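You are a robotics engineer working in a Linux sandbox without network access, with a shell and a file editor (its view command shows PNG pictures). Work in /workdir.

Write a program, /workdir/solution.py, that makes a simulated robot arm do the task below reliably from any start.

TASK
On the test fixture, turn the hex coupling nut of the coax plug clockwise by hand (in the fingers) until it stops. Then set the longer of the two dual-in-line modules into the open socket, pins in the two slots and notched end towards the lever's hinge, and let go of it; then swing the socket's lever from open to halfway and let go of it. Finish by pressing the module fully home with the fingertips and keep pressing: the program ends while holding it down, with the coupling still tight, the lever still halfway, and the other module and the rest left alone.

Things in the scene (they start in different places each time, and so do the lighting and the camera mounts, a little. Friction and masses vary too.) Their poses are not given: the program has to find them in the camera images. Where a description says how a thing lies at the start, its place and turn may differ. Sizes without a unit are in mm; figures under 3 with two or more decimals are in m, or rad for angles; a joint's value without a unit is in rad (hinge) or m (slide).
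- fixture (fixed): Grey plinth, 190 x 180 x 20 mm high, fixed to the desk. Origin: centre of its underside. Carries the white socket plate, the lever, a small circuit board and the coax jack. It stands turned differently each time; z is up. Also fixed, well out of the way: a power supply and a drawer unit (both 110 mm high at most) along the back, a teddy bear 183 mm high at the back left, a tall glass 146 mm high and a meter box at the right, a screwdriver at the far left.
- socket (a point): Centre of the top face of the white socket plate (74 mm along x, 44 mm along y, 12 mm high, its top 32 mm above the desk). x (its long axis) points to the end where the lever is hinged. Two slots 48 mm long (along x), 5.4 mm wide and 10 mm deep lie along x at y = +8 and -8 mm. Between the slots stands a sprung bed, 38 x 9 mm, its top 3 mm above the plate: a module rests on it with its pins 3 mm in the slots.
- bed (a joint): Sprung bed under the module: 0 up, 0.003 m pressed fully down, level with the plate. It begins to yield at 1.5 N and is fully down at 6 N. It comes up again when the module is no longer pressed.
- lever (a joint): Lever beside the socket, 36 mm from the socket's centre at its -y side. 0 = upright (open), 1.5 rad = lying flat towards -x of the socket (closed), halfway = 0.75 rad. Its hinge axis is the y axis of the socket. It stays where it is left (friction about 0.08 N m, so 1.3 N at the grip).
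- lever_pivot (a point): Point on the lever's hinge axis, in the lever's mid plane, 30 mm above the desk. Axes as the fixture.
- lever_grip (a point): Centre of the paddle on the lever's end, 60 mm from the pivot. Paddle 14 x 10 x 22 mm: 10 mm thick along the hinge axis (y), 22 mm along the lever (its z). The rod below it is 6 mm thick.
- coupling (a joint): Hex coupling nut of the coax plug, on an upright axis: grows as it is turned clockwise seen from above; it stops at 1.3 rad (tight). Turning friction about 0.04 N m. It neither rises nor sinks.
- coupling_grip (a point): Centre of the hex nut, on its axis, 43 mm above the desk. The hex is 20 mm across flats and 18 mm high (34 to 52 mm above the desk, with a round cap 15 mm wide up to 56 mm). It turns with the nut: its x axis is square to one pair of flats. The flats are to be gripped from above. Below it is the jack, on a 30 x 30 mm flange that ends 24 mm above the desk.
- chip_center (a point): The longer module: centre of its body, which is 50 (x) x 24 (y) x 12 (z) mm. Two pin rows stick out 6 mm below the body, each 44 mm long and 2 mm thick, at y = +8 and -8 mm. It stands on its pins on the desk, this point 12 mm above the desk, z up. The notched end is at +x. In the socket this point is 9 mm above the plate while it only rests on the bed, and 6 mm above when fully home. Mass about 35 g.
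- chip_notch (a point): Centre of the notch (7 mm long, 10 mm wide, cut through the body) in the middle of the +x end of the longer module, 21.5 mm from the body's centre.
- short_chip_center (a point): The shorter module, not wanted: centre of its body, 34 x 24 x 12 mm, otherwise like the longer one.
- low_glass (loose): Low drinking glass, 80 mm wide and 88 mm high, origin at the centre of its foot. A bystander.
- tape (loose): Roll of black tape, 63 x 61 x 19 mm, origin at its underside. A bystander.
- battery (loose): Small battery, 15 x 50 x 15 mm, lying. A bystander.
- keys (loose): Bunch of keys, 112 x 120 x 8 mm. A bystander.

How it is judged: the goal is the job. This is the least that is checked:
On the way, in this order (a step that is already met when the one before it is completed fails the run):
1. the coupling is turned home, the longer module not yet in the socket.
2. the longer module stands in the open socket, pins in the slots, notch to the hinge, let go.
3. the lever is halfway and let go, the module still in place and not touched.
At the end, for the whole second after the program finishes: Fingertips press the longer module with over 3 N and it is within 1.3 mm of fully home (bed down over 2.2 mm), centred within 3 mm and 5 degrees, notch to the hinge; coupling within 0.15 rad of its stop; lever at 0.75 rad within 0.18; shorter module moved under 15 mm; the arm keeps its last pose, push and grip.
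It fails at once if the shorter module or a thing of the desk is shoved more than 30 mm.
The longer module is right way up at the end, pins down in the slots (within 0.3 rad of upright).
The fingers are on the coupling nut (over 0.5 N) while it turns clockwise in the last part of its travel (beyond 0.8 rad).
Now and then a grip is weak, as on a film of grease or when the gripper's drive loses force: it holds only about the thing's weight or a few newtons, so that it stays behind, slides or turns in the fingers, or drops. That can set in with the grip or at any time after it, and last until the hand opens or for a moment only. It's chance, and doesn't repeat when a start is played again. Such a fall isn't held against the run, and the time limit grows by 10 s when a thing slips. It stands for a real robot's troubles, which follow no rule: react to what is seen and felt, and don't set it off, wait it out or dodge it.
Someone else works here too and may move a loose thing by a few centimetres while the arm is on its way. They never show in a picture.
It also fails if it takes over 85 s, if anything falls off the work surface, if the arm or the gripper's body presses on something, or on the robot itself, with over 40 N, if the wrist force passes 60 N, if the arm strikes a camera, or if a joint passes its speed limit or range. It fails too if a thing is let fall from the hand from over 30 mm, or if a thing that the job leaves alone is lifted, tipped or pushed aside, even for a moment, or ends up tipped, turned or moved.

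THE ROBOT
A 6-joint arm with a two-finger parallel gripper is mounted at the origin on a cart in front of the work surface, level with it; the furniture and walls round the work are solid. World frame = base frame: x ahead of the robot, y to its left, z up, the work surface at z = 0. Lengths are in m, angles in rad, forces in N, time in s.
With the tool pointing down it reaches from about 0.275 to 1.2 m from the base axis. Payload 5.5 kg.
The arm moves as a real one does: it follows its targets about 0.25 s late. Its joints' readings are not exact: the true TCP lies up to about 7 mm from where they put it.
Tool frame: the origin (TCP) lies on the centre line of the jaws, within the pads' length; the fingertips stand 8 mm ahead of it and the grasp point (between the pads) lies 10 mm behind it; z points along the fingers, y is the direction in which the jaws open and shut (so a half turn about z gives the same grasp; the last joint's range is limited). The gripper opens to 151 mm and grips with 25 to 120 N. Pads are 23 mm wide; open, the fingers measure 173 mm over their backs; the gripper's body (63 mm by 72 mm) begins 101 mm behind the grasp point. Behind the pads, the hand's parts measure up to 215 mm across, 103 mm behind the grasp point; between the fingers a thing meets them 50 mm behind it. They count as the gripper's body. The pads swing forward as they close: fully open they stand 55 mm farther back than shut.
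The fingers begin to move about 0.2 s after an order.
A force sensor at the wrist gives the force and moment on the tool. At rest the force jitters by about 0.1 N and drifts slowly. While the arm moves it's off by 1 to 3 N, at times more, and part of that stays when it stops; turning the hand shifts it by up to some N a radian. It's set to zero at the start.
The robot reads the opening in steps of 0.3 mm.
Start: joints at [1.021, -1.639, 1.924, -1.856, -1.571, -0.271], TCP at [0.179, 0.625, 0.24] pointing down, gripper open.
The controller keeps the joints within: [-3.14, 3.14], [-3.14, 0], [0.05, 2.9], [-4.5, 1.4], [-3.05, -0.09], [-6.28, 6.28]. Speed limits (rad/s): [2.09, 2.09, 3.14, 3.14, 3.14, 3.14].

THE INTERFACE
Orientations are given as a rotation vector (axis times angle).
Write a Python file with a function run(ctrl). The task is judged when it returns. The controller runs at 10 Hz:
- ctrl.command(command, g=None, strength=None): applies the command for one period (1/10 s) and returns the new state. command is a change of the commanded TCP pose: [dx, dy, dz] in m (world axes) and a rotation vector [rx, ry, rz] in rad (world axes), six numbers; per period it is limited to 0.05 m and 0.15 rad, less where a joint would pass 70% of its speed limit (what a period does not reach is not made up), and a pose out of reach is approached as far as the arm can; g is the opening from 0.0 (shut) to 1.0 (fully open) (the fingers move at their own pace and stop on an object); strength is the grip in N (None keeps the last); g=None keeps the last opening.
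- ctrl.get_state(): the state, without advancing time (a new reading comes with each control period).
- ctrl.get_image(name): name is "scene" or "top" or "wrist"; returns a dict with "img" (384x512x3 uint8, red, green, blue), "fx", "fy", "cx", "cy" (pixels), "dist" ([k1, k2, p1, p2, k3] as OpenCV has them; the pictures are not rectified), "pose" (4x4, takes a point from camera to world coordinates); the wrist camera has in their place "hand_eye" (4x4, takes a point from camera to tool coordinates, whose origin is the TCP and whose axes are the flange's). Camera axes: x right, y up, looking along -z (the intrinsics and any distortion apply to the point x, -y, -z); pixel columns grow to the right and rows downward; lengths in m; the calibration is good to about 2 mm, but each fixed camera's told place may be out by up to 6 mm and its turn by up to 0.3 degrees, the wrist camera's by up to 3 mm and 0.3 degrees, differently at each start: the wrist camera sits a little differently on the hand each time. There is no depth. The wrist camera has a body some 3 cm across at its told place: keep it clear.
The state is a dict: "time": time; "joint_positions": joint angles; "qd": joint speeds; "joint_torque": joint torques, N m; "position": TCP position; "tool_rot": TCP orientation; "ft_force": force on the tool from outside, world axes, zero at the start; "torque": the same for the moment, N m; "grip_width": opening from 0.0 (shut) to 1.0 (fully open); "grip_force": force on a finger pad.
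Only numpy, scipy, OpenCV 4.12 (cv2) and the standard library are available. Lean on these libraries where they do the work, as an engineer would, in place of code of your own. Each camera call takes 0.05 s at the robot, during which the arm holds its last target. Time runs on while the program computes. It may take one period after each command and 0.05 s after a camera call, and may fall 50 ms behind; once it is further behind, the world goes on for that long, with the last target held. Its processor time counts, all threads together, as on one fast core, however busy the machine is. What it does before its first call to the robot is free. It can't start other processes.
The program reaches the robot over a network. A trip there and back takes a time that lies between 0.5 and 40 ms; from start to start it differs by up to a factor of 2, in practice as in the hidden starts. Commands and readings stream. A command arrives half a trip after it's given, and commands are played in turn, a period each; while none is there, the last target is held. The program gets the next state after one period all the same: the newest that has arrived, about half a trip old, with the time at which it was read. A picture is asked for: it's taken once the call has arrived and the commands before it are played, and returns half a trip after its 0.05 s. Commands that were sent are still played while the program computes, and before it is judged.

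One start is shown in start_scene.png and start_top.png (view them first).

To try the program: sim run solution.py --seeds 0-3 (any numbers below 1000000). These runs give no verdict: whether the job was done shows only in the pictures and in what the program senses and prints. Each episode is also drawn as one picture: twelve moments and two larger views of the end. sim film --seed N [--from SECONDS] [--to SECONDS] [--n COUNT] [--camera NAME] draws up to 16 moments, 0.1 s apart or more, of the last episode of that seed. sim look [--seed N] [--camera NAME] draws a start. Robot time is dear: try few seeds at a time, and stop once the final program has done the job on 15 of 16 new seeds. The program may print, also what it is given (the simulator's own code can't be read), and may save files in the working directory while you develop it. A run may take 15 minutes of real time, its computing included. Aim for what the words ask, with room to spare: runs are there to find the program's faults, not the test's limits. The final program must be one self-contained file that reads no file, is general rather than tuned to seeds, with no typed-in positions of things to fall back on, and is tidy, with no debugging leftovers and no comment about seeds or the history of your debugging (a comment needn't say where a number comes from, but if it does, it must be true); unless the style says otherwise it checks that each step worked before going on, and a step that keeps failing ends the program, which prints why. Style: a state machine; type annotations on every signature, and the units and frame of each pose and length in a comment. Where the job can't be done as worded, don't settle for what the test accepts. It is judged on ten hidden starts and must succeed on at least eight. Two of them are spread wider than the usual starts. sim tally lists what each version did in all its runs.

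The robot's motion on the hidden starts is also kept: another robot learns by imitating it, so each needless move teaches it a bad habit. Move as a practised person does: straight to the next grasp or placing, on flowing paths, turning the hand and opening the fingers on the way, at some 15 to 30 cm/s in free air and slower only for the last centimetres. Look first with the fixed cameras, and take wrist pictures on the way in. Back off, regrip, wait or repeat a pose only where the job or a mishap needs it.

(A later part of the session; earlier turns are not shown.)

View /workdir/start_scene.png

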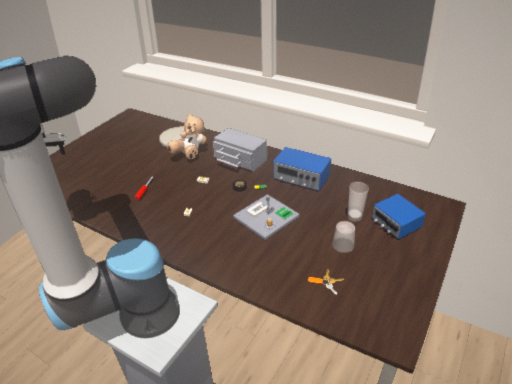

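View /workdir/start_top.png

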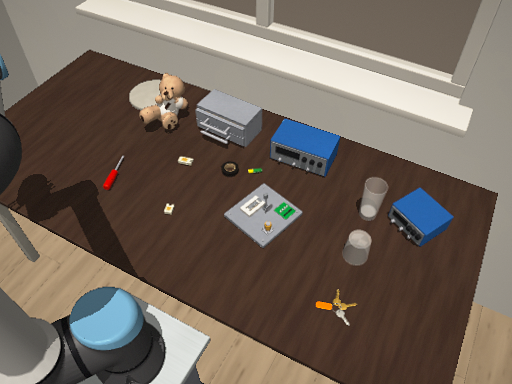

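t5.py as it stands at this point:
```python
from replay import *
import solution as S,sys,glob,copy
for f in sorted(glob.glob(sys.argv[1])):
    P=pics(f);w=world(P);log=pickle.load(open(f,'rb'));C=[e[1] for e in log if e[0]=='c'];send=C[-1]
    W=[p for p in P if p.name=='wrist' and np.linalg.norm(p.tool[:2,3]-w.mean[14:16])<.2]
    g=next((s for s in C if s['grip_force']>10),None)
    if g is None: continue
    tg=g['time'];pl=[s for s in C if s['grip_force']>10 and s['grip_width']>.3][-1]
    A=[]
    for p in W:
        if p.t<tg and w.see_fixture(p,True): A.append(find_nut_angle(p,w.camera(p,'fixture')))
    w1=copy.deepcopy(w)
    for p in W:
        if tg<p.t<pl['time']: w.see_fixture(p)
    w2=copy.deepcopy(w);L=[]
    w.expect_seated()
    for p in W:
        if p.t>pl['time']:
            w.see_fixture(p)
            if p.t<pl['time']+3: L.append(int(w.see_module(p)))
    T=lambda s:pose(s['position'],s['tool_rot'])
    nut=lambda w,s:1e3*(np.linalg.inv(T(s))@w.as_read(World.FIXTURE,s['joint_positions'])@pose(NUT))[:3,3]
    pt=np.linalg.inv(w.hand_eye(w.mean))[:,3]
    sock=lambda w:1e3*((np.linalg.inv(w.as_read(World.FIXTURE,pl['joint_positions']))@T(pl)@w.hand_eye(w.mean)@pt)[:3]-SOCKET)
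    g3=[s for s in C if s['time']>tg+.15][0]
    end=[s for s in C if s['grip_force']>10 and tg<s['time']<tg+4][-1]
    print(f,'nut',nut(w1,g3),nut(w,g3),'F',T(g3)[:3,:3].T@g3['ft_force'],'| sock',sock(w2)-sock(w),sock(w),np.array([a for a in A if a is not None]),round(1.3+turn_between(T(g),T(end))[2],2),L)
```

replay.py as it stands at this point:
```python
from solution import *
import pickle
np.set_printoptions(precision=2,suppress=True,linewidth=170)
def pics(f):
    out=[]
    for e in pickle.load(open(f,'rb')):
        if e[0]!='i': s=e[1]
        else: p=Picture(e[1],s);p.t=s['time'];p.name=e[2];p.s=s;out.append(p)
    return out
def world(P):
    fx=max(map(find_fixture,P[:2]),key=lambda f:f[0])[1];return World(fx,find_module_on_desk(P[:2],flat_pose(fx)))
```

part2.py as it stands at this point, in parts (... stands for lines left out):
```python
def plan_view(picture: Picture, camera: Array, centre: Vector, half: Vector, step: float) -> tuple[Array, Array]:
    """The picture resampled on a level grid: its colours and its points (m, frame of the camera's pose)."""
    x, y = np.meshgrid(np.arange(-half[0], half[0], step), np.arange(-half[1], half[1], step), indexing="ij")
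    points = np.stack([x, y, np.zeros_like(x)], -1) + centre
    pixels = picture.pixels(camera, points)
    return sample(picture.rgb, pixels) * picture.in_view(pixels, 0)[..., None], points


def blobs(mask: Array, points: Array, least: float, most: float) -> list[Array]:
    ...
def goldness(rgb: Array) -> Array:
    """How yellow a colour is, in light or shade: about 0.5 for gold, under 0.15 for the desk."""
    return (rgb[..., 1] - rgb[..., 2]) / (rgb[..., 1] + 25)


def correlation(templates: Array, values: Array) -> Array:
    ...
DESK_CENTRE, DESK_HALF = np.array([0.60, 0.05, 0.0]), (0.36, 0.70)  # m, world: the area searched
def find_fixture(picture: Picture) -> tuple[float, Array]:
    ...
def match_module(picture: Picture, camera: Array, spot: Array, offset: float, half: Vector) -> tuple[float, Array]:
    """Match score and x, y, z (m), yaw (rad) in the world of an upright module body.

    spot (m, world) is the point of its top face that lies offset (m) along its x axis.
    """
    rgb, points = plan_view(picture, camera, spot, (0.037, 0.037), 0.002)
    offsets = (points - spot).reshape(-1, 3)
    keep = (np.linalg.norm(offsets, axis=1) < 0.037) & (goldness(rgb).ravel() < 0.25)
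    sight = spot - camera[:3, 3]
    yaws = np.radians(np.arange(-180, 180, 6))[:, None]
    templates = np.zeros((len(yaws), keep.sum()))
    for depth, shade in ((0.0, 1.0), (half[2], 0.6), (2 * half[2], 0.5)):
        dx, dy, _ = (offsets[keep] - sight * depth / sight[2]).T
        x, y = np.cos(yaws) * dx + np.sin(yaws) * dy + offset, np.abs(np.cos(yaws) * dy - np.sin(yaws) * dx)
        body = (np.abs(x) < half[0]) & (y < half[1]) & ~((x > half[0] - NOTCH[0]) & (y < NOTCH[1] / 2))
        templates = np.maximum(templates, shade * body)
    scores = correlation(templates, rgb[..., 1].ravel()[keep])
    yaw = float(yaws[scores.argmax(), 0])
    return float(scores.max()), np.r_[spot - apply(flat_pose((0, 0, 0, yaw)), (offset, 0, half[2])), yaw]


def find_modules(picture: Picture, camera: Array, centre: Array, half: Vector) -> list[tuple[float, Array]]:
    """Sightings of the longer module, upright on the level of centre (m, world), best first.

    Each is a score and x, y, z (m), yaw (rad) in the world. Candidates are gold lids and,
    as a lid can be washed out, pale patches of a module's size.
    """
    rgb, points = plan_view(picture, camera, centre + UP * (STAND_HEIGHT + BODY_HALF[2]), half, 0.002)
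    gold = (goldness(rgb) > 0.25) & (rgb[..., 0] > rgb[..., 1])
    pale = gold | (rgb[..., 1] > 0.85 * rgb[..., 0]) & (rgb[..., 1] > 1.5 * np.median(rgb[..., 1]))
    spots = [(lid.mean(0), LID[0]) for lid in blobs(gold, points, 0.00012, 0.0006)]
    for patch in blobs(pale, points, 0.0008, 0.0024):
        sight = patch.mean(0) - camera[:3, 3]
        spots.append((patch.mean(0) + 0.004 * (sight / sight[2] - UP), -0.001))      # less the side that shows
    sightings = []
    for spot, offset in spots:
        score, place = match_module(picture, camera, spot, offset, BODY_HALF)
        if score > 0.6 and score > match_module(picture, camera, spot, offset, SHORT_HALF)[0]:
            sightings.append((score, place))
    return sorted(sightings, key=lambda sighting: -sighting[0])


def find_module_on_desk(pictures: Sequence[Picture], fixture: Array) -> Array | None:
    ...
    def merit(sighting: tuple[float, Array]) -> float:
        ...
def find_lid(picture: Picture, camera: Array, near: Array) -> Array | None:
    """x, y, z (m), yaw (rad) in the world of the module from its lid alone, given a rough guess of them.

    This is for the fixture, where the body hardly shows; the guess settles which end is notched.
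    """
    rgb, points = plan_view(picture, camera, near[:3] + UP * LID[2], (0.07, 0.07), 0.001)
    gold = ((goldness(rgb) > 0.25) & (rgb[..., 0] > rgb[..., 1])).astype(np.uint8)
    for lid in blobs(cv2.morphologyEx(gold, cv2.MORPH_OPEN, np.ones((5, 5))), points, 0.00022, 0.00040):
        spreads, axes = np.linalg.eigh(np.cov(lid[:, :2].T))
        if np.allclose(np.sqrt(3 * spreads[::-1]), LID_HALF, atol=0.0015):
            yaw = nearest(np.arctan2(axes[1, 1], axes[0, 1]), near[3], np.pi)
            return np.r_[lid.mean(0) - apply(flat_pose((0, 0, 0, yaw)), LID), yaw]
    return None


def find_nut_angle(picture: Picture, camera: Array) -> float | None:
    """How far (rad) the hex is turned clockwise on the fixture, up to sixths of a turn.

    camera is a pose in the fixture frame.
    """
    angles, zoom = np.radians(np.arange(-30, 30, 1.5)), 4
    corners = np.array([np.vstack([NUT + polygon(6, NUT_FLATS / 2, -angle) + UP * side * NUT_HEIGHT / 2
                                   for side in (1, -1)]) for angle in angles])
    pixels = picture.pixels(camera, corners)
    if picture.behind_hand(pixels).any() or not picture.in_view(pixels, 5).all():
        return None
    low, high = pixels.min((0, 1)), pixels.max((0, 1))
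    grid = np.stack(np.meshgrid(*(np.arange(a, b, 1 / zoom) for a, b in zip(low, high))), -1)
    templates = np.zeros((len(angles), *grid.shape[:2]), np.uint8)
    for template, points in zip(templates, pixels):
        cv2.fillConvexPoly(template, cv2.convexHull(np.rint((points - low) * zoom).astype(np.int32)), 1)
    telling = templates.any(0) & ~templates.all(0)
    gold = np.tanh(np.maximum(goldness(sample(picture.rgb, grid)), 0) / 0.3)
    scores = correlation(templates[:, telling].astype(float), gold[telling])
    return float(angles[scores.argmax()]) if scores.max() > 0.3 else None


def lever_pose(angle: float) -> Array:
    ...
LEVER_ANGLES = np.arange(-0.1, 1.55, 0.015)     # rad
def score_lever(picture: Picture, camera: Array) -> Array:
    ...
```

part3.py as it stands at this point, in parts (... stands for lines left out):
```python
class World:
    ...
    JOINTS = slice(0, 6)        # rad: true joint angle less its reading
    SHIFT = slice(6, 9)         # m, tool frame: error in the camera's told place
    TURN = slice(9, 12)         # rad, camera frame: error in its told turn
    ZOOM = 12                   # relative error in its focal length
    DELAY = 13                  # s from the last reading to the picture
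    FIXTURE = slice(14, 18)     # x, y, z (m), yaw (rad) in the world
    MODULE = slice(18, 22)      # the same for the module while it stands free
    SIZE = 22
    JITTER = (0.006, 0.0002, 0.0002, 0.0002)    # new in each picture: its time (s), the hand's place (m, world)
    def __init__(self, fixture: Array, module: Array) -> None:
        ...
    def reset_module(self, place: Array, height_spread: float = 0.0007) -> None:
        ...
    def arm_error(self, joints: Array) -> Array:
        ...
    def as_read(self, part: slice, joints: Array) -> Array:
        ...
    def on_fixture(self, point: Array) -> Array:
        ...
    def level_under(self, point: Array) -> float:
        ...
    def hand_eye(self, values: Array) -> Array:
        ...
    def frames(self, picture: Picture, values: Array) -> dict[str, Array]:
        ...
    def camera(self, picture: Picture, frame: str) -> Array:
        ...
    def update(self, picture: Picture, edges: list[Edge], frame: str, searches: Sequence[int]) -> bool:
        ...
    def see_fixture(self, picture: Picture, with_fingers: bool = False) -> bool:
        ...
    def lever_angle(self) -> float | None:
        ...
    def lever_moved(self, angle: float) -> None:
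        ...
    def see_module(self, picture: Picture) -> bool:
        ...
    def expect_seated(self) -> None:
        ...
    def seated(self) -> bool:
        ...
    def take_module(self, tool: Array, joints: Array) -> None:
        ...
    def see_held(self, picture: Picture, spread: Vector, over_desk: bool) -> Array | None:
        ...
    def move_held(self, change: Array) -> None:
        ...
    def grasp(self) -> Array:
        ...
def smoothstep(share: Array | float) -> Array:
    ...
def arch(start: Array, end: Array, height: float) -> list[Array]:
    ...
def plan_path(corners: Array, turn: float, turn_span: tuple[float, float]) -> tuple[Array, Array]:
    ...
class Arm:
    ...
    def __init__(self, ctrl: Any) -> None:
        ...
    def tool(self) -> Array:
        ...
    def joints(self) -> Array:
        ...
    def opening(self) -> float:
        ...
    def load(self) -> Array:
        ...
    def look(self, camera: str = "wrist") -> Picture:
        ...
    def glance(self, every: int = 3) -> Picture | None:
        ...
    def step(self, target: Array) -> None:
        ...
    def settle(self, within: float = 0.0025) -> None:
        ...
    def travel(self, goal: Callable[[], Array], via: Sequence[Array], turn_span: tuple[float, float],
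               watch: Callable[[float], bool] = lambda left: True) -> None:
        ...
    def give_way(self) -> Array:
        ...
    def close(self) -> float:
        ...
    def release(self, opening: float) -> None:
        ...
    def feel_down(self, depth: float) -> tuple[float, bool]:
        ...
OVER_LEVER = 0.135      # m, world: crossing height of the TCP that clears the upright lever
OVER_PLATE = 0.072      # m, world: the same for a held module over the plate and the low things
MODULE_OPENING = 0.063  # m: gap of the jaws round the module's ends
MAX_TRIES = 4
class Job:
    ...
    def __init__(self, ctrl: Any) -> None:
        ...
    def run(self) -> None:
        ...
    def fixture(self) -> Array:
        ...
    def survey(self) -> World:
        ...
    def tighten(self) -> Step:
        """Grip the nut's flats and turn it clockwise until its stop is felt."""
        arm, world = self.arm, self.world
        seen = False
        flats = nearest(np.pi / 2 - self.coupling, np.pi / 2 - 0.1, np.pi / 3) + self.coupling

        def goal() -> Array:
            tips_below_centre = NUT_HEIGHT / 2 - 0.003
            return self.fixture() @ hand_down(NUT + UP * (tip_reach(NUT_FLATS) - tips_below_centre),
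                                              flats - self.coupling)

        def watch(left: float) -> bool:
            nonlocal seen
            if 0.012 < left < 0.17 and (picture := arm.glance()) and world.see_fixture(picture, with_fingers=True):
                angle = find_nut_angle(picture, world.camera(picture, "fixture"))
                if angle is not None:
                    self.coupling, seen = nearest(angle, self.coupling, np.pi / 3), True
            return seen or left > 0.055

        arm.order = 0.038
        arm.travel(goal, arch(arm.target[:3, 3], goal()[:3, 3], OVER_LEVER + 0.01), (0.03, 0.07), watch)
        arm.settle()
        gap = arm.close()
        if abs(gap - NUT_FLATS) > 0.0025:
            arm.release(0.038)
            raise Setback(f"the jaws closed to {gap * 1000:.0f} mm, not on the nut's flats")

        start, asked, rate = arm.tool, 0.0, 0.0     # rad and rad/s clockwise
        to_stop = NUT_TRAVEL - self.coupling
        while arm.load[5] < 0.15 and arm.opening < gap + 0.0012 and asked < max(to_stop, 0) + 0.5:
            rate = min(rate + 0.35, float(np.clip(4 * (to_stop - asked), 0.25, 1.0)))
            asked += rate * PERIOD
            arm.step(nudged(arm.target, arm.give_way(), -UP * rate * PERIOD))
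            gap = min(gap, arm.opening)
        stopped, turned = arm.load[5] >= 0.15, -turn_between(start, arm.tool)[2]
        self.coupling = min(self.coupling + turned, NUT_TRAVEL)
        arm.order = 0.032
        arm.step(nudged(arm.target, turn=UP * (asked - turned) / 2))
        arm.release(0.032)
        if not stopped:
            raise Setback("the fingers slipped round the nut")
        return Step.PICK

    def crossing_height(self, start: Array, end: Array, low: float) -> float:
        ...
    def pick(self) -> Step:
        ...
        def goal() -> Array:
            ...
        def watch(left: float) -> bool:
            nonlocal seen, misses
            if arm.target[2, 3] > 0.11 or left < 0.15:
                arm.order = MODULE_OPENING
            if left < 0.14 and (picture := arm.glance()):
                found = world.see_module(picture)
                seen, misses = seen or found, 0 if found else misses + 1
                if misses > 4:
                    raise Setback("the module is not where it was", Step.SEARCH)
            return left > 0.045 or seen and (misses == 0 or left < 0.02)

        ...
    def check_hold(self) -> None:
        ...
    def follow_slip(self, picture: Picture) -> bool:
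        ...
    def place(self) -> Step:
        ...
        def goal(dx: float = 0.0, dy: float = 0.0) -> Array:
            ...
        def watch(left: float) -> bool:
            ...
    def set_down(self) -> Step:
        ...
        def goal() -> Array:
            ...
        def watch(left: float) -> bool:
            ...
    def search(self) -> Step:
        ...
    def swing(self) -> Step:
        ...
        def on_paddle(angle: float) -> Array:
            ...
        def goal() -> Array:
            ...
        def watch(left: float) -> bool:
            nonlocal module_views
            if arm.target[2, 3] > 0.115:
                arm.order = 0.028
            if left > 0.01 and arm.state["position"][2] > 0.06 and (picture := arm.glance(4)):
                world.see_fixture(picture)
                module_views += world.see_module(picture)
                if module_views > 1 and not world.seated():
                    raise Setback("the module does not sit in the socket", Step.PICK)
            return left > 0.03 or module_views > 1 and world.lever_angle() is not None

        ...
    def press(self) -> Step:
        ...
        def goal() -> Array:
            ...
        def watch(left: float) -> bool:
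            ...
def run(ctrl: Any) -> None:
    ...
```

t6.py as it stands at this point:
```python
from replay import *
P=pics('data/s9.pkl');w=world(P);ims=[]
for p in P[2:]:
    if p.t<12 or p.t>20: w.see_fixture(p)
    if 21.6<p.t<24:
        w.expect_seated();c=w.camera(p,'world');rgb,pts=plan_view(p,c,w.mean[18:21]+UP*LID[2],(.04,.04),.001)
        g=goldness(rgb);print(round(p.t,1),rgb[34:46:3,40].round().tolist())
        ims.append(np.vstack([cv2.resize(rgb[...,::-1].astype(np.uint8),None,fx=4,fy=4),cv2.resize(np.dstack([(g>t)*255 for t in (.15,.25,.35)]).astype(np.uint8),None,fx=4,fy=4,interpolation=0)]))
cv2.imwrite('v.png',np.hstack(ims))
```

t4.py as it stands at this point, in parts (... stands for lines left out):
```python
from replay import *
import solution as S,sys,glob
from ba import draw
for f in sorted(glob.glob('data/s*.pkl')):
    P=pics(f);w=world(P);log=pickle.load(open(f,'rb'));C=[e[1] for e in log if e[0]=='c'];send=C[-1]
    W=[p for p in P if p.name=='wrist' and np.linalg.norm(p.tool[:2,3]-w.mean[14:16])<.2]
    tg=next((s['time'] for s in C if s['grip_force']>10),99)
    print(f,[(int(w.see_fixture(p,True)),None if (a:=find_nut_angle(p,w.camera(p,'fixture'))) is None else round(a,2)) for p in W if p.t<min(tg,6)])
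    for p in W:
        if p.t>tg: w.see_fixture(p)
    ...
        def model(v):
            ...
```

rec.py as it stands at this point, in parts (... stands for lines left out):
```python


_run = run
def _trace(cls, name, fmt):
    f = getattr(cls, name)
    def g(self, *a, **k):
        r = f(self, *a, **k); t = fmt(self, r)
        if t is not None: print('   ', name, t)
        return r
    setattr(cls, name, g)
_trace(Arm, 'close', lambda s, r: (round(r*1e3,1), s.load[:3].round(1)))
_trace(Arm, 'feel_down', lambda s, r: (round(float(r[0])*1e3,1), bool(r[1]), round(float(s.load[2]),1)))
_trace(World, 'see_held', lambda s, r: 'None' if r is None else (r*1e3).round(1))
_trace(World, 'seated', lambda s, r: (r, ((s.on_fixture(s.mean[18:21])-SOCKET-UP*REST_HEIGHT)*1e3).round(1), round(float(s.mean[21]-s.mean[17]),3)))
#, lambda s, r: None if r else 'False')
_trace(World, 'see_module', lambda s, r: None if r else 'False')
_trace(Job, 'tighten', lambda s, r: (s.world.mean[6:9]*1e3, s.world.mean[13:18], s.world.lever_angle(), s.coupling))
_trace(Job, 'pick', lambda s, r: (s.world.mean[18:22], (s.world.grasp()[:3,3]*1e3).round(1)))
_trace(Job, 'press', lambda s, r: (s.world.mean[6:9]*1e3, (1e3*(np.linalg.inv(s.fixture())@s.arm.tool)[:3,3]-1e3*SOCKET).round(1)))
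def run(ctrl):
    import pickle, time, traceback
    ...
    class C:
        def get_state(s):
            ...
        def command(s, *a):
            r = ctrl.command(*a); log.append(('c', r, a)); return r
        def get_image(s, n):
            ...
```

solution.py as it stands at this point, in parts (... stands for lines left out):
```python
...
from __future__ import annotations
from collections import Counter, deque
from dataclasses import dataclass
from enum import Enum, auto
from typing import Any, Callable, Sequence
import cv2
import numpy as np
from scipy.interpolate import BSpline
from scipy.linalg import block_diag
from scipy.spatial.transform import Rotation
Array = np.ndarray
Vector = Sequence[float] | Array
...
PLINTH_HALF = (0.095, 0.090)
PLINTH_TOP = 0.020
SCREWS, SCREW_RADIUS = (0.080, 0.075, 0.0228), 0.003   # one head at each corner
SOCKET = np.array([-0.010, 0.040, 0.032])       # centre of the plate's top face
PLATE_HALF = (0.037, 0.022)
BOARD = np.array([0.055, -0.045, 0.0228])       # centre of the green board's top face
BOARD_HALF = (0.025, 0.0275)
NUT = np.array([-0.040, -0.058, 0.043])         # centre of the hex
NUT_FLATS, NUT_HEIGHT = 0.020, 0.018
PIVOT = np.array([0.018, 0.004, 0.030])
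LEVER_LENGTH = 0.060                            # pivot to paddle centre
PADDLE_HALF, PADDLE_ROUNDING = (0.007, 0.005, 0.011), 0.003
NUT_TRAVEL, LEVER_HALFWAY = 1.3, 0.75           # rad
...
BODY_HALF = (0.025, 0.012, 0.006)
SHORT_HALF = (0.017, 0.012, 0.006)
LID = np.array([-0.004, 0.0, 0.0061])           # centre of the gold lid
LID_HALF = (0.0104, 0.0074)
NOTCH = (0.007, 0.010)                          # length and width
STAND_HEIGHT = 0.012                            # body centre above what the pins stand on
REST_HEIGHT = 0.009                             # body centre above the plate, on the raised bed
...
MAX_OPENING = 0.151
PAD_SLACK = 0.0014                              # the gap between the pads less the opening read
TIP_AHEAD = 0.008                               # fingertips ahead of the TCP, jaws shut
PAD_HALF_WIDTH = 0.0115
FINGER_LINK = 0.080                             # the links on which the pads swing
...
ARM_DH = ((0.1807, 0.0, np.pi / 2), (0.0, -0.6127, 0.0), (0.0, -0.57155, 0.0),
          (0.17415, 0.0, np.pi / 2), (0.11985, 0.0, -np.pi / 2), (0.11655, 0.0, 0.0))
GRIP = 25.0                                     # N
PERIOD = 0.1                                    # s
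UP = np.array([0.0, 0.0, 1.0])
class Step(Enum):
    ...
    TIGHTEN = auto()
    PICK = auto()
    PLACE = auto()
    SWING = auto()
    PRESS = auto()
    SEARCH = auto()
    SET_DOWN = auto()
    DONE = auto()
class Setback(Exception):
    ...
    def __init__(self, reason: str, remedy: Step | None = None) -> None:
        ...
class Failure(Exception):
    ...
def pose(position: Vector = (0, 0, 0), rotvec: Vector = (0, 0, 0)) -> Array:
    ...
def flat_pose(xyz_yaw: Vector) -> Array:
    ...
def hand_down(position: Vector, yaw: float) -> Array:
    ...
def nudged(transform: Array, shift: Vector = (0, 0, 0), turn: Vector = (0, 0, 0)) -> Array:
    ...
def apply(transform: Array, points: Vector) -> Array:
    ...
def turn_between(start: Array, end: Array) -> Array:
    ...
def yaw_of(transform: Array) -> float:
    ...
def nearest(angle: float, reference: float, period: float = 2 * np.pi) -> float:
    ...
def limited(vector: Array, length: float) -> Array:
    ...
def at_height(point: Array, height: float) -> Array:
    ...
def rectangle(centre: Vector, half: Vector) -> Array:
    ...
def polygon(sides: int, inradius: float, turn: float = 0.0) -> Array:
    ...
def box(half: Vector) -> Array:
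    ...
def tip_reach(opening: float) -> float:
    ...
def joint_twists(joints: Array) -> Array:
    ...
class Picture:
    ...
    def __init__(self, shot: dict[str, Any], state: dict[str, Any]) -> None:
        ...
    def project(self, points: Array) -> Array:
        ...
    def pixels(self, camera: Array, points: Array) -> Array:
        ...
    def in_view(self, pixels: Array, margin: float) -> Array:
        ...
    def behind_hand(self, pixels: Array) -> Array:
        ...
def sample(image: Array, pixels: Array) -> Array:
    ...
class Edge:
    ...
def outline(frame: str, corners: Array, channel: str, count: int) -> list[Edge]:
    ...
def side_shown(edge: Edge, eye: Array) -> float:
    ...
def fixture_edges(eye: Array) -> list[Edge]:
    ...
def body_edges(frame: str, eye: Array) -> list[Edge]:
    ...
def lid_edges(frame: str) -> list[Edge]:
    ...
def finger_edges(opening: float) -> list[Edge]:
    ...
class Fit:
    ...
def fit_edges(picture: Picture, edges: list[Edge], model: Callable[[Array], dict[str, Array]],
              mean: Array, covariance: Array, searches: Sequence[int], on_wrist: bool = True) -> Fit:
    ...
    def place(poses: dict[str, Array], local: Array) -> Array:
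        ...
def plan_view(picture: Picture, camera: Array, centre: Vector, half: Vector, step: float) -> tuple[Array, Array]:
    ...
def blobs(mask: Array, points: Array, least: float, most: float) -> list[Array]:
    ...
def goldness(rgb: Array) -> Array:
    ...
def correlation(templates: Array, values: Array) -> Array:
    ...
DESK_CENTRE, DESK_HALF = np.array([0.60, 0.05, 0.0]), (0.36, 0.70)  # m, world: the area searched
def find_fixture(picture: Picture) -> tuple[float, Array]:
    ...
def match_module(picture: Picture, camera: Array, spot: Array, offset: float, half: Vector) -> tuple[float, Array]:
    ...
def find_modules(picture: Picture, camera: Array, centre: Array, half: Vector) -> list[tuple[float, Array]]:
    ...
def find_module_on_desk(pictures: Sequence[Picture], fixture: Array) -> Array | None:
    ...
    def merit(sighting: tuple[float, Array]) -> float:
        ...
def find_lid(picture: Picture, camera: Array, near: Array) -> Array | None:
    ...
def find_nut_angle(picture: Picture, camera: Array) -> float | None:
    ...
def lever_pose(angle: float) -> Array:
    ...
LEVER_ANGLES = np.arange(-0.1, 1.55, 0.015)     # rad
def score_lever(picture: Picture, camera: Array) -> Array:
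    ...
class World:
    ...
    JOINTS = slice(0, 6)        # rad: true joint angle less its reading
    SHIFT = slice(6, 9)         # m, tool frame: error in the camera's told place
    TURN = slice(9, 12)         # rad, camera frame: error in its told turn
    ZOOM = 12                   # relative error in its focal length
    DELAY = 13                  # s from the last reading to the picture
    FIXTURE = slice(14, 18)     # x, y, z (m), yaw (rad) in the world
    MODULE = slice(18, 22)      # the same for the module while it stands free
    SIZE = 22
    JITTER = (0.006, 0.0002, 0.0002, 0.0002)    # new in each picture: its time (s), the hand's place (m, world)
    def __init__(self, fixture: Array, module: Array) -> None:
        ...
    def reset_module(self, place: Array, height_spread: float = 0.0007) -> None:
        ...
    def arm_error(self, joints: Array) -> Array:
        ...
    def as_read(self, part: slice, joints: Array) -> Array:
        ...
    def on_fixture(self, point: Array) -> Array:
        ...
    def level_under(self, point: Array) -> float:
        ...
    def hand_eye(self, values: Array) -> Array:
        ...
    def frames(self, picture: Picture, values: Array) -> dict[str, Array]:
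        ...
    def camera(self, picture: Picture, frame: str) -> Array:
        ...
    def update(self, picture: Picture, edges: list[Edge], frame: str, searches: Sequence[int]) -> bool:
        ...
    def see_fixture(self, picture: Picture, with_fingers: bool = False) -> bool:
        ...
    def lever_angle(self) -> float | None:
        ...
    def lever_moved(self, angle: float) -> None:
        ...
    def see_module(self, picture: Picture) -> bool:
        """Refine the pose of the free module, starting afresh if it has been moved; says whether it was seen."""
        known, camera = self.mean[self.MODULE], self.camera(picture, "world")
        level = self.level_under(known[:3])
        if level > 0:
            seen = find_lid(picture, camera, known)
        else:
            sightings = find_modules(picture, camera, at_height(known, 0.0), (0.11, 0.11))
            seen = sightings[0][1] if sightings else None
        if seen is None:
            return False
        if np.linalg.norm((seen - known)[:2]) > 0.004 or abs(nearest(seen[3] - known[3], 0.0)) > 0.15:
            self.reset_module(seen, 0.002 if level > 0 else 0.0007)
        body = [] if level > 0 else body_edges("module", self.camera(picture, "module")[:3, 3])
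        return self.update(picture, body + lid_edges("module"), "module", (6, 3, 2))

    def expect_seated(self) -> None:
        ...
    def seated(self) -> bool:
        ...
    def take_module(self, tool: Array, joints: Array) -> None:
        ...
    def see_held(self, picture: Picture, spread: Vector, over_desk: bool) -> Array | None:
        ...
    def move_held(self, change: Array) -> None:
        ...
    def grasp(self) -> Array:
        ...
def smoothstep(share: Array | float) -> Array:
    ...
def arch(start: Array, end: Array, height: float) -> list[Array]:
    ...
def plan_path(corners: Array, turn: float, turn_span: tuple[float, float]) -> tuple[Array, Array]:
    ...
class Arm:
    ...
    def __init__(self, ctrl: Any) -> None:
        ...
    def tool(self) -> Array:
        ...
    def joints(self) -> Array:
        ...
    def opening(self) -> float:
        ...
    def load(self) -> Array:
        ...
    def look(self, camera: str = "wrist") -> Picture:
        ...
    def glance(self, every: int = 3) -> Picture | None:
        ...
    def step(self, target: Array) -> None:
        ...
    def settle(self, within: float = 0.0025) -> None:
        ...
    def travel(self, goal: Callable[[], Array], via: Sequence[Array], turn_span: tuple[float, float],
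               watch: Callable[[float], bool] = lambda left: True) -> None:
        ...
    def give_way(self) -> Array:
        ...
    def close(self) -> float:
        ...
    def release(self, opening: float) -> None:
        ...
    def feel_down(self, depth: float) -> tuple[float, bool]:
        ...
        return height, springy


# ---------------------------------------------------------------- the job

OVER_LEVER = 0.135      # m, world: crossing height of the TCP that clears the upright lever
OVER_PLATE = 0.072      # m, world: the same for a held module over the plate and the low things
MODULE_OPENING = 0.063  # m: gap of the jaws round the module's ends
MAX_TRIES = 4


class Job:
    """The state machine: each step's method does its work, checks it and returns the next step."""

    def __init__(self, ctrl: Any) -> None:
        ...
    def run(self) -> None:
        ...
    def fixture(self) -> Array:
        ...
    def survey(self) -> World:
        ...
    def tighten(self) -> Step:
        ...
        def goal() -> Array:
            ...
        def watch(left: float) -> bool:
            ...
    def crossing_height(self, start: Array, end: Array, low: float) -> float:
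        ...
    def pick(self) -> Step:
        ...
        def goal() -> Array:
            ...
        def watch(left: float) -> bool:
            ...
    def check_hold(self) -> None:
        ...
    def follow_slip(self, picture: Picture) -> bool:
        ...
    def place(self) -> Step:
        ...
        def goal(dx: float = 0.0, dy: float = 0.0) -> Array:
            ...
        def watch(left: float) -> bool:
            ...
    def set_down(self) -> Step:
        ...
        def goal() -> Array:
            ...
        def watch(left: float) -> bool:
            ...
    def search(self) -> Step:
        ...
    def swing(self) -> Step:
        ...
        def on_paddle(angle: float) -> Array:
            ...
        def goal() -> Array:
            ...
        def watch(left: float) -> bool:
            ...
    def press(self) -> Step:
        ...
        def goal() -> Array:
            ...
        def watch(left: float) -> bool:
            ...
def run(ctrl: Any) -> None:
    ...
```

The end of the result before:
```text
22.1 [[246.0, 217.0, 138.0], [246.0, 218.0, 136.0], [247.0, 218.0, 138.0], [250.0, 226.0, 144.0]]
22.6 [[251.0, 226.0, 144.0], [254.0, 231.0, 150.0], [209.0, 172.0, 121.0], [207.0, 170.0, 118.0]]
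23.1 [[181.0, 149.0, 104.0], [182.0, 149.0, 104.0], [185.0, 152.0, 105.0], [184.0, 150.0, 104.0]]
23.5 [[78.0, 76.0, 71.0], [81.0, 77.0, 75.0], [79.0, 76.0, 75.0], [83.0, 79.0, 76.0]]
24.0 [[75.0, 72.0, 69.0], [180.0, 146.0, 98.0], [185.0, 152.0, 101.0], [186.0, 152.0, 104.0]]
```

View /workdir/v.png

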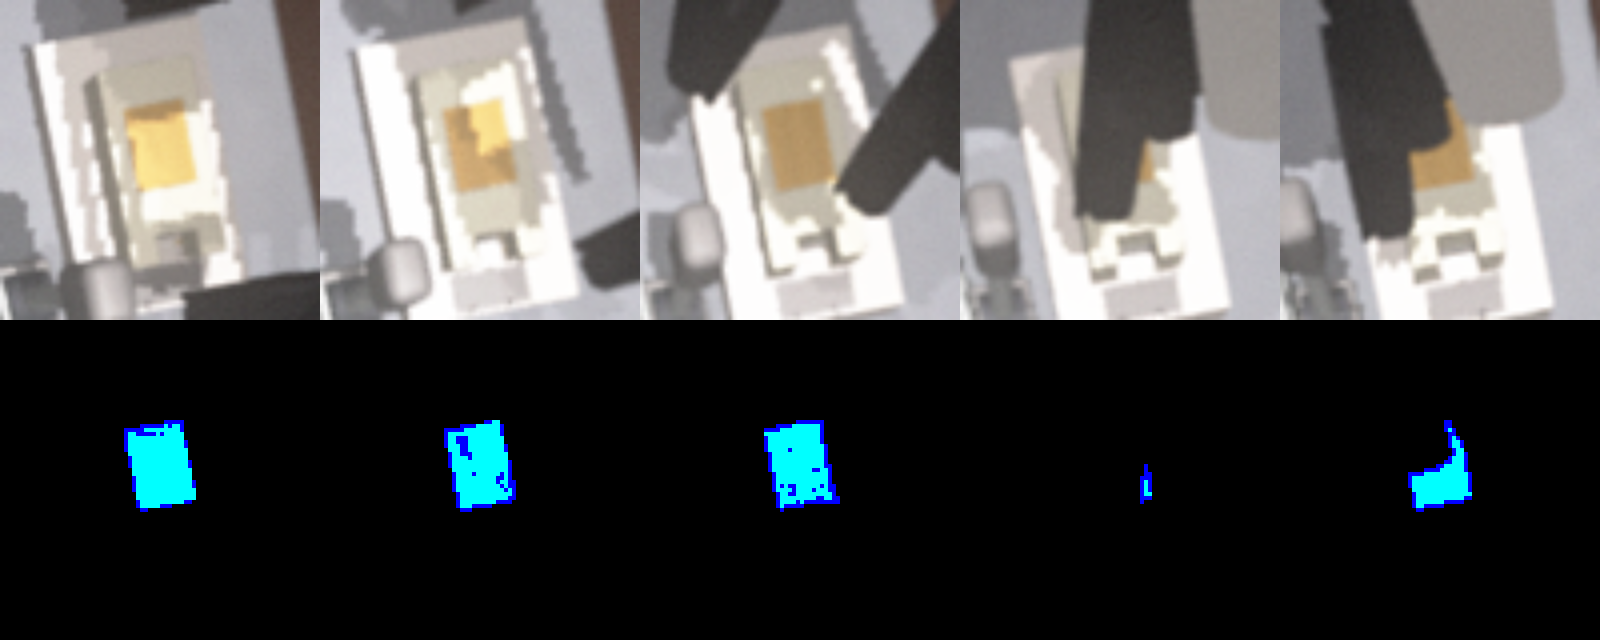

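```bash
cd /workdir; python3 - <<'E'
s=open('part2.py').read()
s=s.replace('''    """How yellow a colour is, in light or shade: about 0.5 for gold, under 0.15 for the desk."""
    return (rgb[..., 1] - rgb[..., 2]) / (rgb[..., 1] + 25)
''','''    """How yellow a colour is, in light or shade: 0.2 to 0.6 for gold, about 0.1 for the desk."""
    return (np.minimum(rgb[..., 0], rgb[..., 1]) - rgb[..., 2]) / (rgb[..., 1] + 25)
''')
s=s.replace("(goldness(rgb).ravel() < 0.25)","~((goldness(rgb).ravel() > 0.17) & (np.linalg.norm(offsets, axis=1) < 0.016))")
s=s.replace('''    keep = (np.linalg.norm(offsets, axis=1) < 0.037) & ~((goldness(rgb).ravel() > 0.17) & (np.linalg.norm(offsets, axis=1) < 0.016))
''','''    radius = np.linalg.norm(offsets, axis=1)
    keep = (radius < 0.037) & ((radius > 0.016) | (goldness(rgb).ravel() < 0.17))      # the lid is left out
''')
s=s.replace('''    gold = (goldness(rgb) > 0.25) & (rgb[..., 0] > rgb[..., 1])
    pale = gold | (rgb[..., 1] > 0.85 * rgb[..., 0]) & (rgb[..., 1] > 1.5 * np.median(rgb[..., 1]))
''','''    desk = np.median(rgb[::3, ::3][rgb[::3, ::3, 0] > 0], axis=0)
    gold = (goldness(rgb) > max(goldness(desk) + 0.1, 0.18)) & (rgb[..., 1] > 1.2 * desk[1])
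    pale = gold | (rgb[..., 1] > 0.85 * rgb[..., 0]) & (rgb[..., 1] > 1.5 * desk[1])
''')
s=s.replace("    desk = np.median(rgb[::3, ::3][rgb[::3, ::3, 0] > 0], axis=0)\n","    if not rgb[::3, ::3].any():\n        return []\n    desk = np.median(rgb[::3, ::3][rgb[::3, ::3].any(-1)], axis=0)\n")
a=s.index("    gold = ((goldness(rgb) > 0.25)");b=s.index("    return None",a)
s=s[:a]+'''    gold = cv2.morphologyEx(cv2.medianBlur(goldness(rgb), 3), cv2.MORPH_OPEN, np.ones((5, 5)))
    for threshold in (0.2, 0.14, 0.28):
        for lid in blobs(gold > threshold, points, 0.00024, 0.00040):
            spreads, axes = np.linalg.eigh(np.cov(lid[:, :2].T))
            if np.allclose(np.sqrt(3 * spreads[::-1]), LID_HALF, atol=0.0013):
                yaw = nearest(np.arctan2(axes[1, 1], axes[0, 1]), near[3], np.pi)
                return np.r_[lid.mean(0) - apply(flat_pose((0, 0, 0, yaw)), LID), yaw]
'''+s[b:]
s=s.replace("return sample(picture.rgb, pixels) * picture.in_view(pixels, 0)[..., None], points","return sample(picture.rgb, pixels) * picture.in_view(pixels, 0)[..., None], points")
open('part2.py','w').write(s)
s=open('part3.py').read()
s=s.replace('''        seen = False
        flats =''','''        views, readings = 0, []
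        flats =''').replace('''            nonlocal seen
            if 0.012 < left < 0.17 and (picture := arm.glance()) and world.see_fixture(picture, with_fingers=True):
                angle = find_nut_angle(picture, world.camera(picture, "fixture"))
                if angle is not None:
                    self.coupling, seen = nearest(angle, self.coupling, np.pi / 3), True
            return seen or left > 0.055
''','''            nonlocal views
            if 0.008 < left < 0.17 and (picture := arm.glance()) and world.see_fixture(picture, with_fingers=True):
                views += left < 0.09
                angle = find_nut_angle(picture, world.camera(picture, "fixture"))
                if angle is not None and left > 0.015:
                    readings.append(nearest(angle, self.coupling, np.pi / 3))
                    self.coupling = float(np.mean(readings))
            return left > 0.045 or len(readings) > 0 or views > 2    # else the closing jaws square the hex
''')
s=s.replace("return left > 0.03 or module_views > 1 and world.lever_angle() is not None","return left > 0.03 or world.lever_angle() is not None")
open('part3.py','w').write(s)
E
sh mk.sh; python3 t5.py 'data/s9.pkl'; cat > t7.py <<'E'
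from replay import *
import glob,sys,time
for f in sorted(glob.glob(sys.argv[1])):
    P=pics(f);w=world(P)
    print(f,[(round(find_fixture(p)[0],2),[(round(s,2),q[:2].round(2).tolist(),round(float(q[3]),1)) for s,q in find_modules(p,p.mount,DESK_CENTRE,DESK_HALF)]) for p in P[:2]])
    o=[]
    for p in P[2:]:
        if p.holding: break
        if np.linalg.norm(p.tool[:2,3]-w.mean[14:16])<.15 and p.t<6: w.see_fixture(p,True)
        elif np.linalg.norm(p.tool[:2,3]-w.mean[18:20])<.2:
            s=find_modules(p,w.camera(p,'world'),at_height(w.mean[18:21],0),(.11,.11));t=time.process_time();r=w.see_module(p);o.append((int(r),[round(x[0],2) for x in s],round(time.process_time()-t,2)))
    print('    ',o)
E
python3 t7.py 'data/s*.pkl'; for i in $(seq 100 159); do sim look --seed $i --camera top; done | awk '{print $2}' >> l.txt; cat > t8.py <<'E'
from replay import *
import glob
d=pickle.load(open(glob.glob('data/p_*')[0],'rb'));ims=[]
for l in open('l.txt'):
    im=cv2.imread(l.strip());p=Picture(dict(d['top'],img=im[...,::-1]),d['s']);s,f=find_fixture(p);m=find_module_on_desk([p],flat_pose(f))
    for u in p.pixels(p.mount,apply(flat_pose(f),np.vstack([SOCKET,rectangle(UP*.02,PLINTH_HALF)]))): cv2.circle(im,tuple(u.round().astype(int)),2,(0,0,255),-1)
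    if m is not None:
        u=p.pixels(p.mount,apply(flat_pose(m),np.array([[.035,0,0],[.08,0,0]]))).round().astype(int);cv2.line(im,tuple(u[0]),tuple(u[1]),(0,255,0),1)
    else: print('none',l)
    ims.append(im[125:265,130:335])
cv2.imwrite('v.png',np.vstack([np.hstack(ims[i:i+7]) for i in range(0,84,7)]))
E
python3 t8.py
```

View /workdir/v.png

```text
data/s9.pkl nut [-0.02 -0.41  1.59] [-0.32 -0.19  2.33] F [ 3.25 -2.2  -9.04] | sock [-0.02 -0.04  0.14] [ 0.2  -0.24  7.44] [0.08 0.1  0.16 0.18 0.13 0.16 0.16 0.16 0.1  0.08 0.1  0.13 0.18] 0.09 [1, 1, 1, 0, 0, 0]
data/s10.pkl [(0.87, [(0.94, [0.52, 0.23], 1.6), (0.74, [0.45, 0.17], 0.6), (0.66, [0.51, 0.22], -1.7), (0.62, [0.77, -0.05], -1.0)]), (0.79, [(0.89, [0.53, 0.24], 1.6), (0.72, [0.45, 0.17], -2.5)])]
     []
data/s11.pkl [(0.87, [(0.94, [0.37, 0.3], -1.4), (0.7, [0.6, 0.23], -2.4), (0.62, [0.36, 0.29], -1.4)]), (0.81, [(0.9, [0.37, 0.3], -1.4), (0.71, [0.59, 0.22], -2.5)])]
     [(1, [0.95, 0.83], 0.03), (1, [0.95, 0.84], 0.03), (1, [0.97, 0.84], 0.02), (1, [0.96, 0.83], 0.03)]
data/s12.pkl [(0.89, [(0.92, [0.54, 0.31], -0.3), (0.62, [0.54, 0.31], -0.1)]), (0.84, [(0.89, [0.54, 0.31], -0.3), (0.76, [0.42, 0.15], -2.3), (0.61, [0.77, 0.0], -2.2)])]
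     [(0, [0.9], 0.02), (1, [0.92, 0.85], 0.03), (1, [0.88, 0.79], 0.03), (1, [0.88, 0.76], 0.03)]
data/s13.pkl [(0.86, [(0.93, [0.59, 0.19], 2.5)]), (0.79, [(0.9, [0.59, 0.19], 2.6)])]
     [(1, [0.93, 0.89], 0.02), (1, [0.95, 0.85], 0.02), (1, [0.93, 0.82], 0.02), (1, [0.92, 0.79], 0.03), (1, [0.91, 0.77], 0.03)]
data/s25.pkl [(0.87, [(0.92, [0.51, 0.27], -0.4), (0.62, [0.51, 0.26], -0.2)]), (0.79, [(0.88, [0.52, 0.26], -0.4)])]
     [(1, [0.93, 0.91], 0.04), (1, [0.94, 0.89, 0.66], 0.03), (1, [0.86, 0.72], 0.03), (1, [0.83, 0.76], 0.03), (1, [0.82, 0.78], 0.03)]
data/s7.pkl [(0.87, [(0.93, [0.54, 0.22], -1.7), (0.63, [0.53, 0.21], -1.8), (0.63, [0.74, 0.03], -2.6)]), (0.82, [(0.89, [0.53, 0.21], -1.7), (0.69, [0.73, 0.02], -2.4), (0.65, [0.45, 0.16], -2.8)])]
     [(1, [0.94, 0.8], 0.03), (1, [0.96, 0.85], 0.03), (1, [0.95, 0.82], 0.03), (1, [0.94, 0.81], 0.02)]
data/s8.pkl [(0.88, [(0.92, [0.48, 0.24], -3.0), (0.69, [0.47, 0.23], -2.9), (0.68, [0.61, 0.27], -2.7), (0.62, [0.77, -0.04], -2.7)]), (0.84, [(0.91, [0.48, 0.24], -3.0), (0.7, [0.77, -0.03], -2.6), (0.68, [0.62, 0.27], -2.6), (0.61, [0.48, 0.23], -2.9)])]
     [(0, [0.76], 0.02), (0, [0.92], 0.02), (1, [0.86], 0.02), (1, [0.86, 0.82], 0.03), (1, [0.9, 0.79], 0.02)]
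data/s9.pkl [(0.88, [(0.94, [0.4, 0.32], 0.5), (0.73, [0.39, 0.31], -2.5)]), (0.82, [(0.9, [0.39, 0.33], 0.5), (0.71, [0.38, 0.32], -2.5), (0.63, [0.74, 0.03], -2.6)])]
     [(0, [], 0.0), (1, [0.92, 0.74], 0.03), (1, [0.96, 0.82], 0.03), (1, [0.96, 0.81], 0.03), (1, [0.96, 0.79], 0.03)]
```

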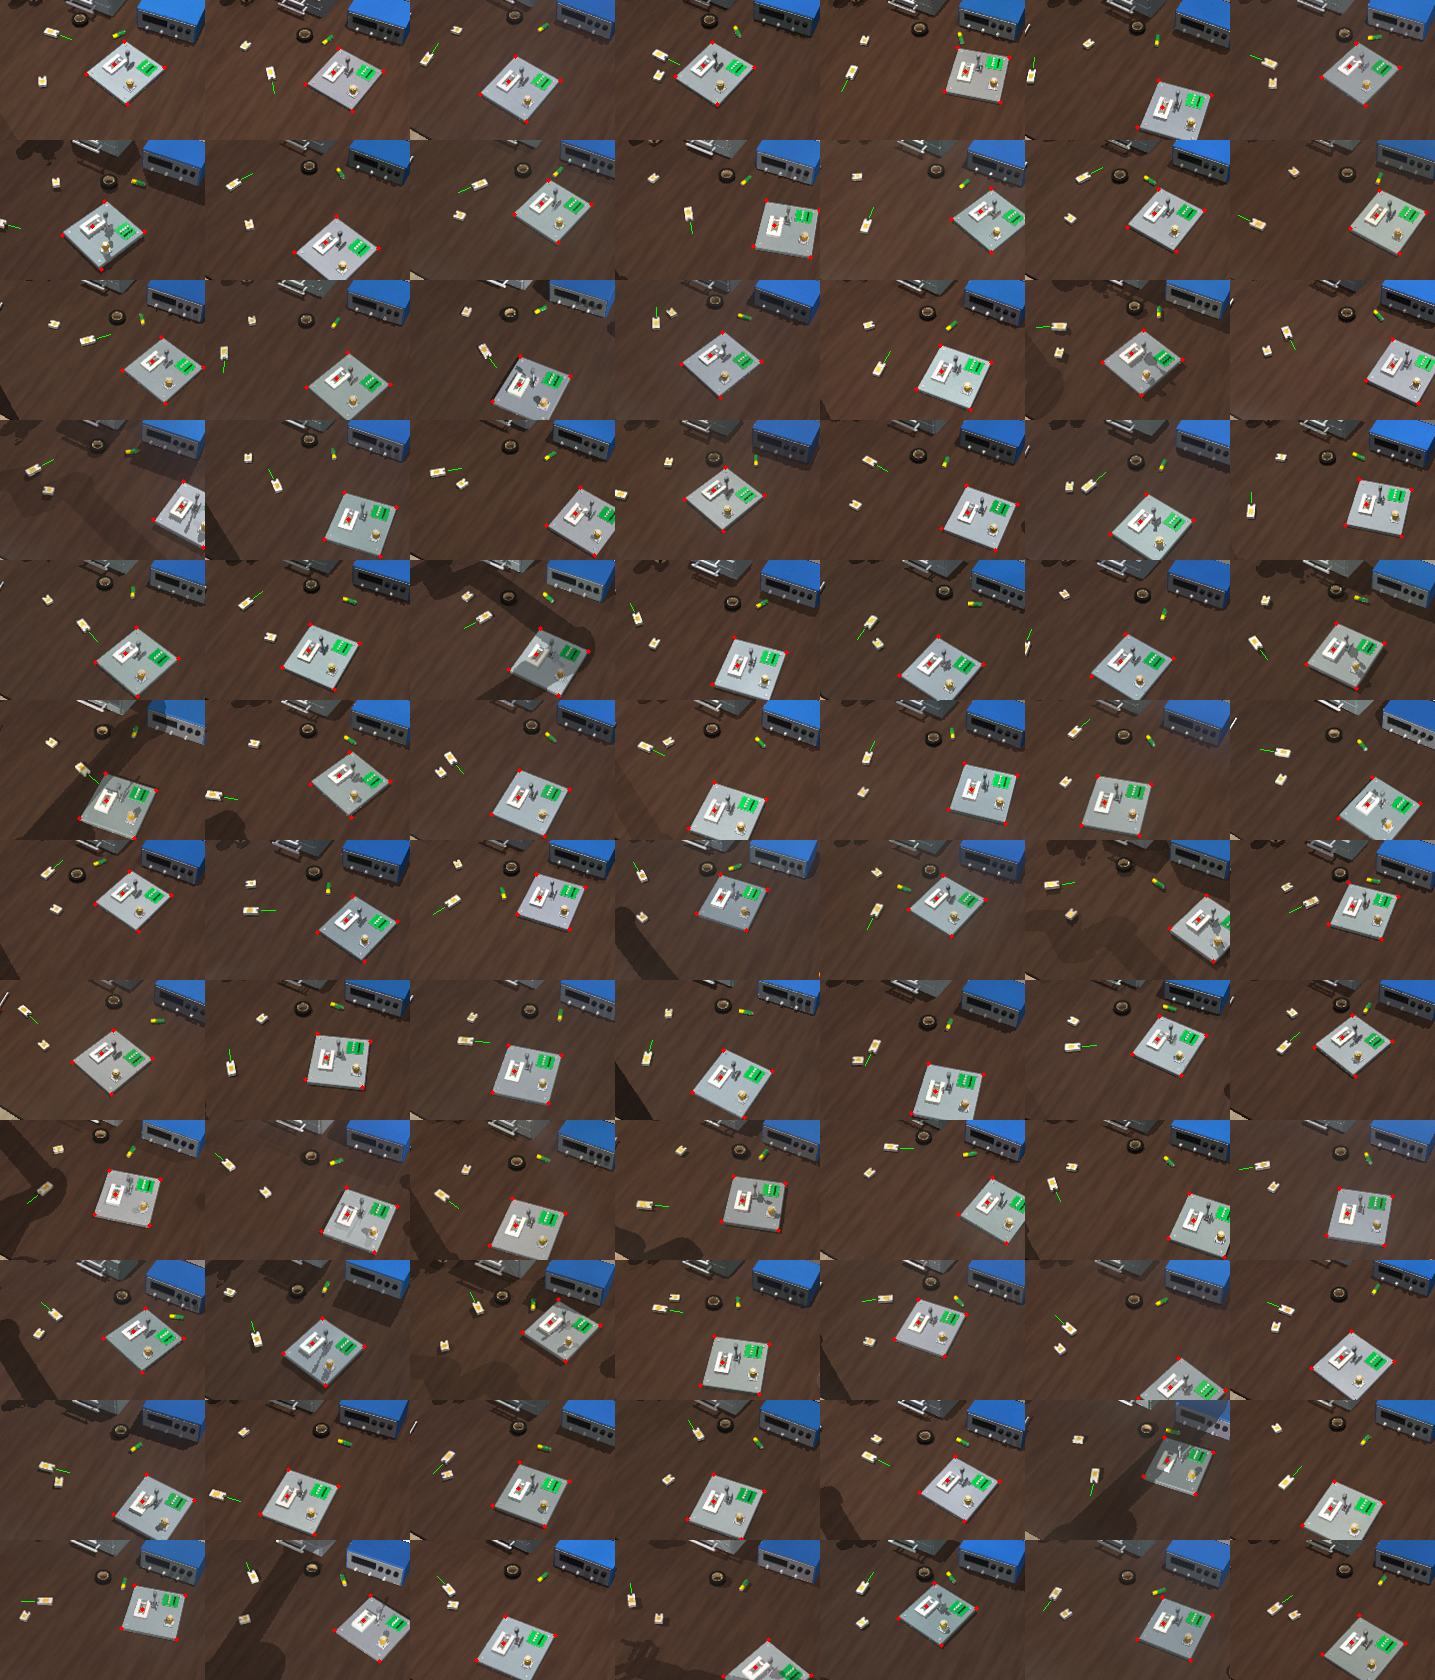

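```bash
cd /workdir; python3 - <<'E'
s=open('part3.py').read()
s=s.replace("MODULE_OPENING = 0.063","MODULE_OPENING = 0.058").replace("seen = sightings[0][1] if sightings else None","seen = sightings[0][1] if sightings and sightings[0][0] > 0.72 else None")
open('part3.py','w').write(s)
s=open('rec.py').read()
s=s.replace('''            r = ctrl.command(*a); log''','''            a = inject(ctrl.get_state(), a)
            r = ctrl.command(*a); log''')
s=s.replace("_run = run\n",'''_run = run
_f = dict(n=0, l=0, m=0, hold=0)
def inject(st, a):
    w, g = st['grip_width'] * 151, st['grip_force'] > 5
    for key, lo, hi, op, dur in (('n', 17, 21, 26, 3), ('m', 46, 52, 58, 3), ('l', 7, 10, 16, 12)):
        if g and lo < w < hi:
            _f[key] += 1
            if _f[key] == FAULT.get(key): _f['hold'], _f['op'] = dur, op; print('   INJECT', key, st['time'], st['position'])
    if _f['hold']:
        _f['hold'] -= 1
        return (a[0], _f['op'] / 151, a[2])
    return a
''')
open('rec.py','w').write(s)
E
cat > mk.sh <<'E'
cat part1.py part2.py part3.py > solution.py; (cat solution.py; echo "FAULT = dict($1)"; cat rec.py) > dev.py
E
F='seated (True|see_held \[|see_module F'
sh mk.sh "n=6,m=13"; sim run dev.py --seeds 9 | grep -Ev "seated .True|see_held .\s*-?0|see_module F"
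sh mk.sh "l=5,m=14"; sim run dev.py --seeds 10 | grep -Ev "seated .True|see_held .\s*-?0|see_module F"
sh mk.sh "m=9"; sim run dev.py --seeds 11 | grep -Ev "seated .True|see_held .\s*-?0|see_module F"
```

```text
seed 9: ran (37.04 s, 0.09 s of it while the program computed)
  peaks (forces smoothed over 0.04 s; joint_speed as a share of its limit): {'wrist_N': 20.16, 'joint_speed': 0.47}; upsets: ['chip was moved 22 mm at 13.8 s']
  printed:
      0.0 s  TIGHTEN
        close (20.1, array([-1.5,  4.2,  9.8]))
       INJECT n 6.075 [ 0.4779 -0.242   0.0481]
      6.7 s  setback: the fingers slipped round the nut
      6.7 s  TIGHTEN
        close (19.8, array([-0.3,  2.9,  8.8]))
        tighten (array([-0.1199, -1.4814, -1.3034]), array([ 0.0123,  0.5037, -0.1753,  0.0001,  0.1925]), 0.0049999999999999906, 1.3)
     11.4 s  PICK
        close (50.3, array([-3.5, -1.1, 10.9]))
        pick (array([0.3676, 0.3073, 0.0124, 0.5268]), array([-0.1,  0.1,  0.4]))
     16.0 s  PLACE
       INJECT m 17.2 [0.3923 0.2318 0.0689]
     17.9 s  setback: the module slipped out of the fingers
     17.9 s  PICK
        close (50.3, array([-3.3, -0.4, 11.1]))
        pick (array([0.4146, 0.1365, 0.0122, 0.4092]), array([-0. ,  0.1,  0.4]))
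     21.0 s  PLACE
        feel_down (44.2, True, 4.1)
     25.1 s  SWING
        close (9.8, array([-1.8,  1.2,  6.8]))
     30.0 s  PRESS
        feel_down (58.1, True, 2.2)
    holding the module home with 10 N; lever at 0.72 rad
        press (array([-0.228 , -1.4831, -0.4444]), array([ 0.5, -0.6, 20.9]))
    hold [9.5, 9.4, 9.5, 9.2, 9.2, 9.3, 9.1, 9.2, 9.3, 9.3, 9.2]
    data/r_208887.pkl
seed 9 drawn, picture: /workdir/pics/film_13_9.png
1 run
seed 10: ran (38.74 s, 0.14 s of it while the program computed)
  peaks (forces smoothed over 0.04 s; joint_speed as a share of its limit): {'wrist_N': 30.26, 'joint_speed': 0.42}
  printed:
      0.0 s  TIGHTEN
        close (20.1, array([-0.1,  1. ,  6.2]))
        tighten (array([0.3062, 1.2443, 0.017 ]), array([ 0.0172,  0.613 , -0.0765,  0.    , -0.2485]), 0.095, 1.3)
      7.9 s  PICK
        close (50.3, array([-3.5, -1.3, 10.8]))
        pick (array([0.5152, 0.2281, 0.0125, 1.5571]), array([-0.2,  0.2,  0.4]))
     11.8 s  PLACE
       INJECT m 13.0667 [0.5429 0.1587 0.0705]
     13.8 s  setback: the module slipped out of the fingers
     13.8 s  PICK
        close (50.3, array([-3.3, -0.4,  8.8]))
        pick (array([0.5481, 0.1042, 0.0121, 0.439 ]), array([-0.2, -0.1,  0.4]))
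     17.0 s  PLACE
        feel_down (41.7, True, 3.8)
     20.6 s  SWING
        close (9.8, array([-1.8,  1.2,  5.9]))
       INJECT l 24.075 [ 0.6273 -0.0748  0.0936]
     25.6 s  PRESS
     27.5 s  setback: the lever stands at 0.18 rad
     27.5 s  SWING
        close (9.8, array([-2.4,  1.5,  7.3]))
     32.4 s  PRESS
        feel_down (58.1, True, 3.2)
    holding the module home with 15 N; lever at 0.72 rad
        press (array([ 1.182 ,  1.0175, -2.0923]), array([ 0.5, -0. , 21.4]))
    hold [15.9, 16.0, 16.0, 15.9, 15.9, 16.1, 16.0, 16.0, 16.0, 16.0, 16.0]
    data/r_193877.pkl
seed 10 drawn, picture: /workdir/pics/film_14_10.png
1 run
seed 11: ran (30.81 s, 0.15 s of it while the program computed)
  peaks (forces smoothed over 0.04 s; joint_speed as a share of its limit): {'wrist_N': 17.1, 'joint_speed': 0.56}
  printed:
      0.0 s  TIGHTEN
        close (19.8, array([-3.6,  1.6,  9.9]))
        tighten (array([ 1.6532, -0.759 , -1.5477]), array([ 0.0069,  0.5024, -0.023 , -0.    , -0.3344]), 0.01999999999999999, 1.3)
      7.5 s  PICK
        close (50.3, array([-1.9, -0.6,  7.9]))
        pick (array([ 0.3753,  0.303 ,  0.0124, -1.346 ]), array([-0. , -0.2,  0.5]))
     11.5 s  PLACE
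       INJECT m 12.2333 [0.3816 0.2991 0.0571]
     12.9 s  setback: the module slipped out of the fingers
     12.9 s  PICK
        close (50.3, array([-2.2, -0.2,  8.9]))
        pick (array([ 0.3991,  0.2523,  0.0123, -1.084 ]), array([ 0. , -0.1,  0.5]))
     15.6 s  PLACE
        feel_down (43.7, True, 4.0)
     19.4 s  SWING
        close (9.8, array([-1. ,  1.7,  6.2]))
     24.4 s  PRESS
        feel_down (57.6, True, 3.8)
    holding the module home with 11 N; lever at 0.71 rad
        press (array([ 1.7918, -0.8237, -1.8013]), array([ 0.5,  0. , 21.5]))
    hold [11.4, 11.8, 11.6, 11.7, 11.8, 11.5, 11.7, 11.7, 11.6, 11.6, 11.7]
    data/r_205571.pkl
seed 11 drawn, picture: /workdir/pics/film_15_11.png
1 run
```

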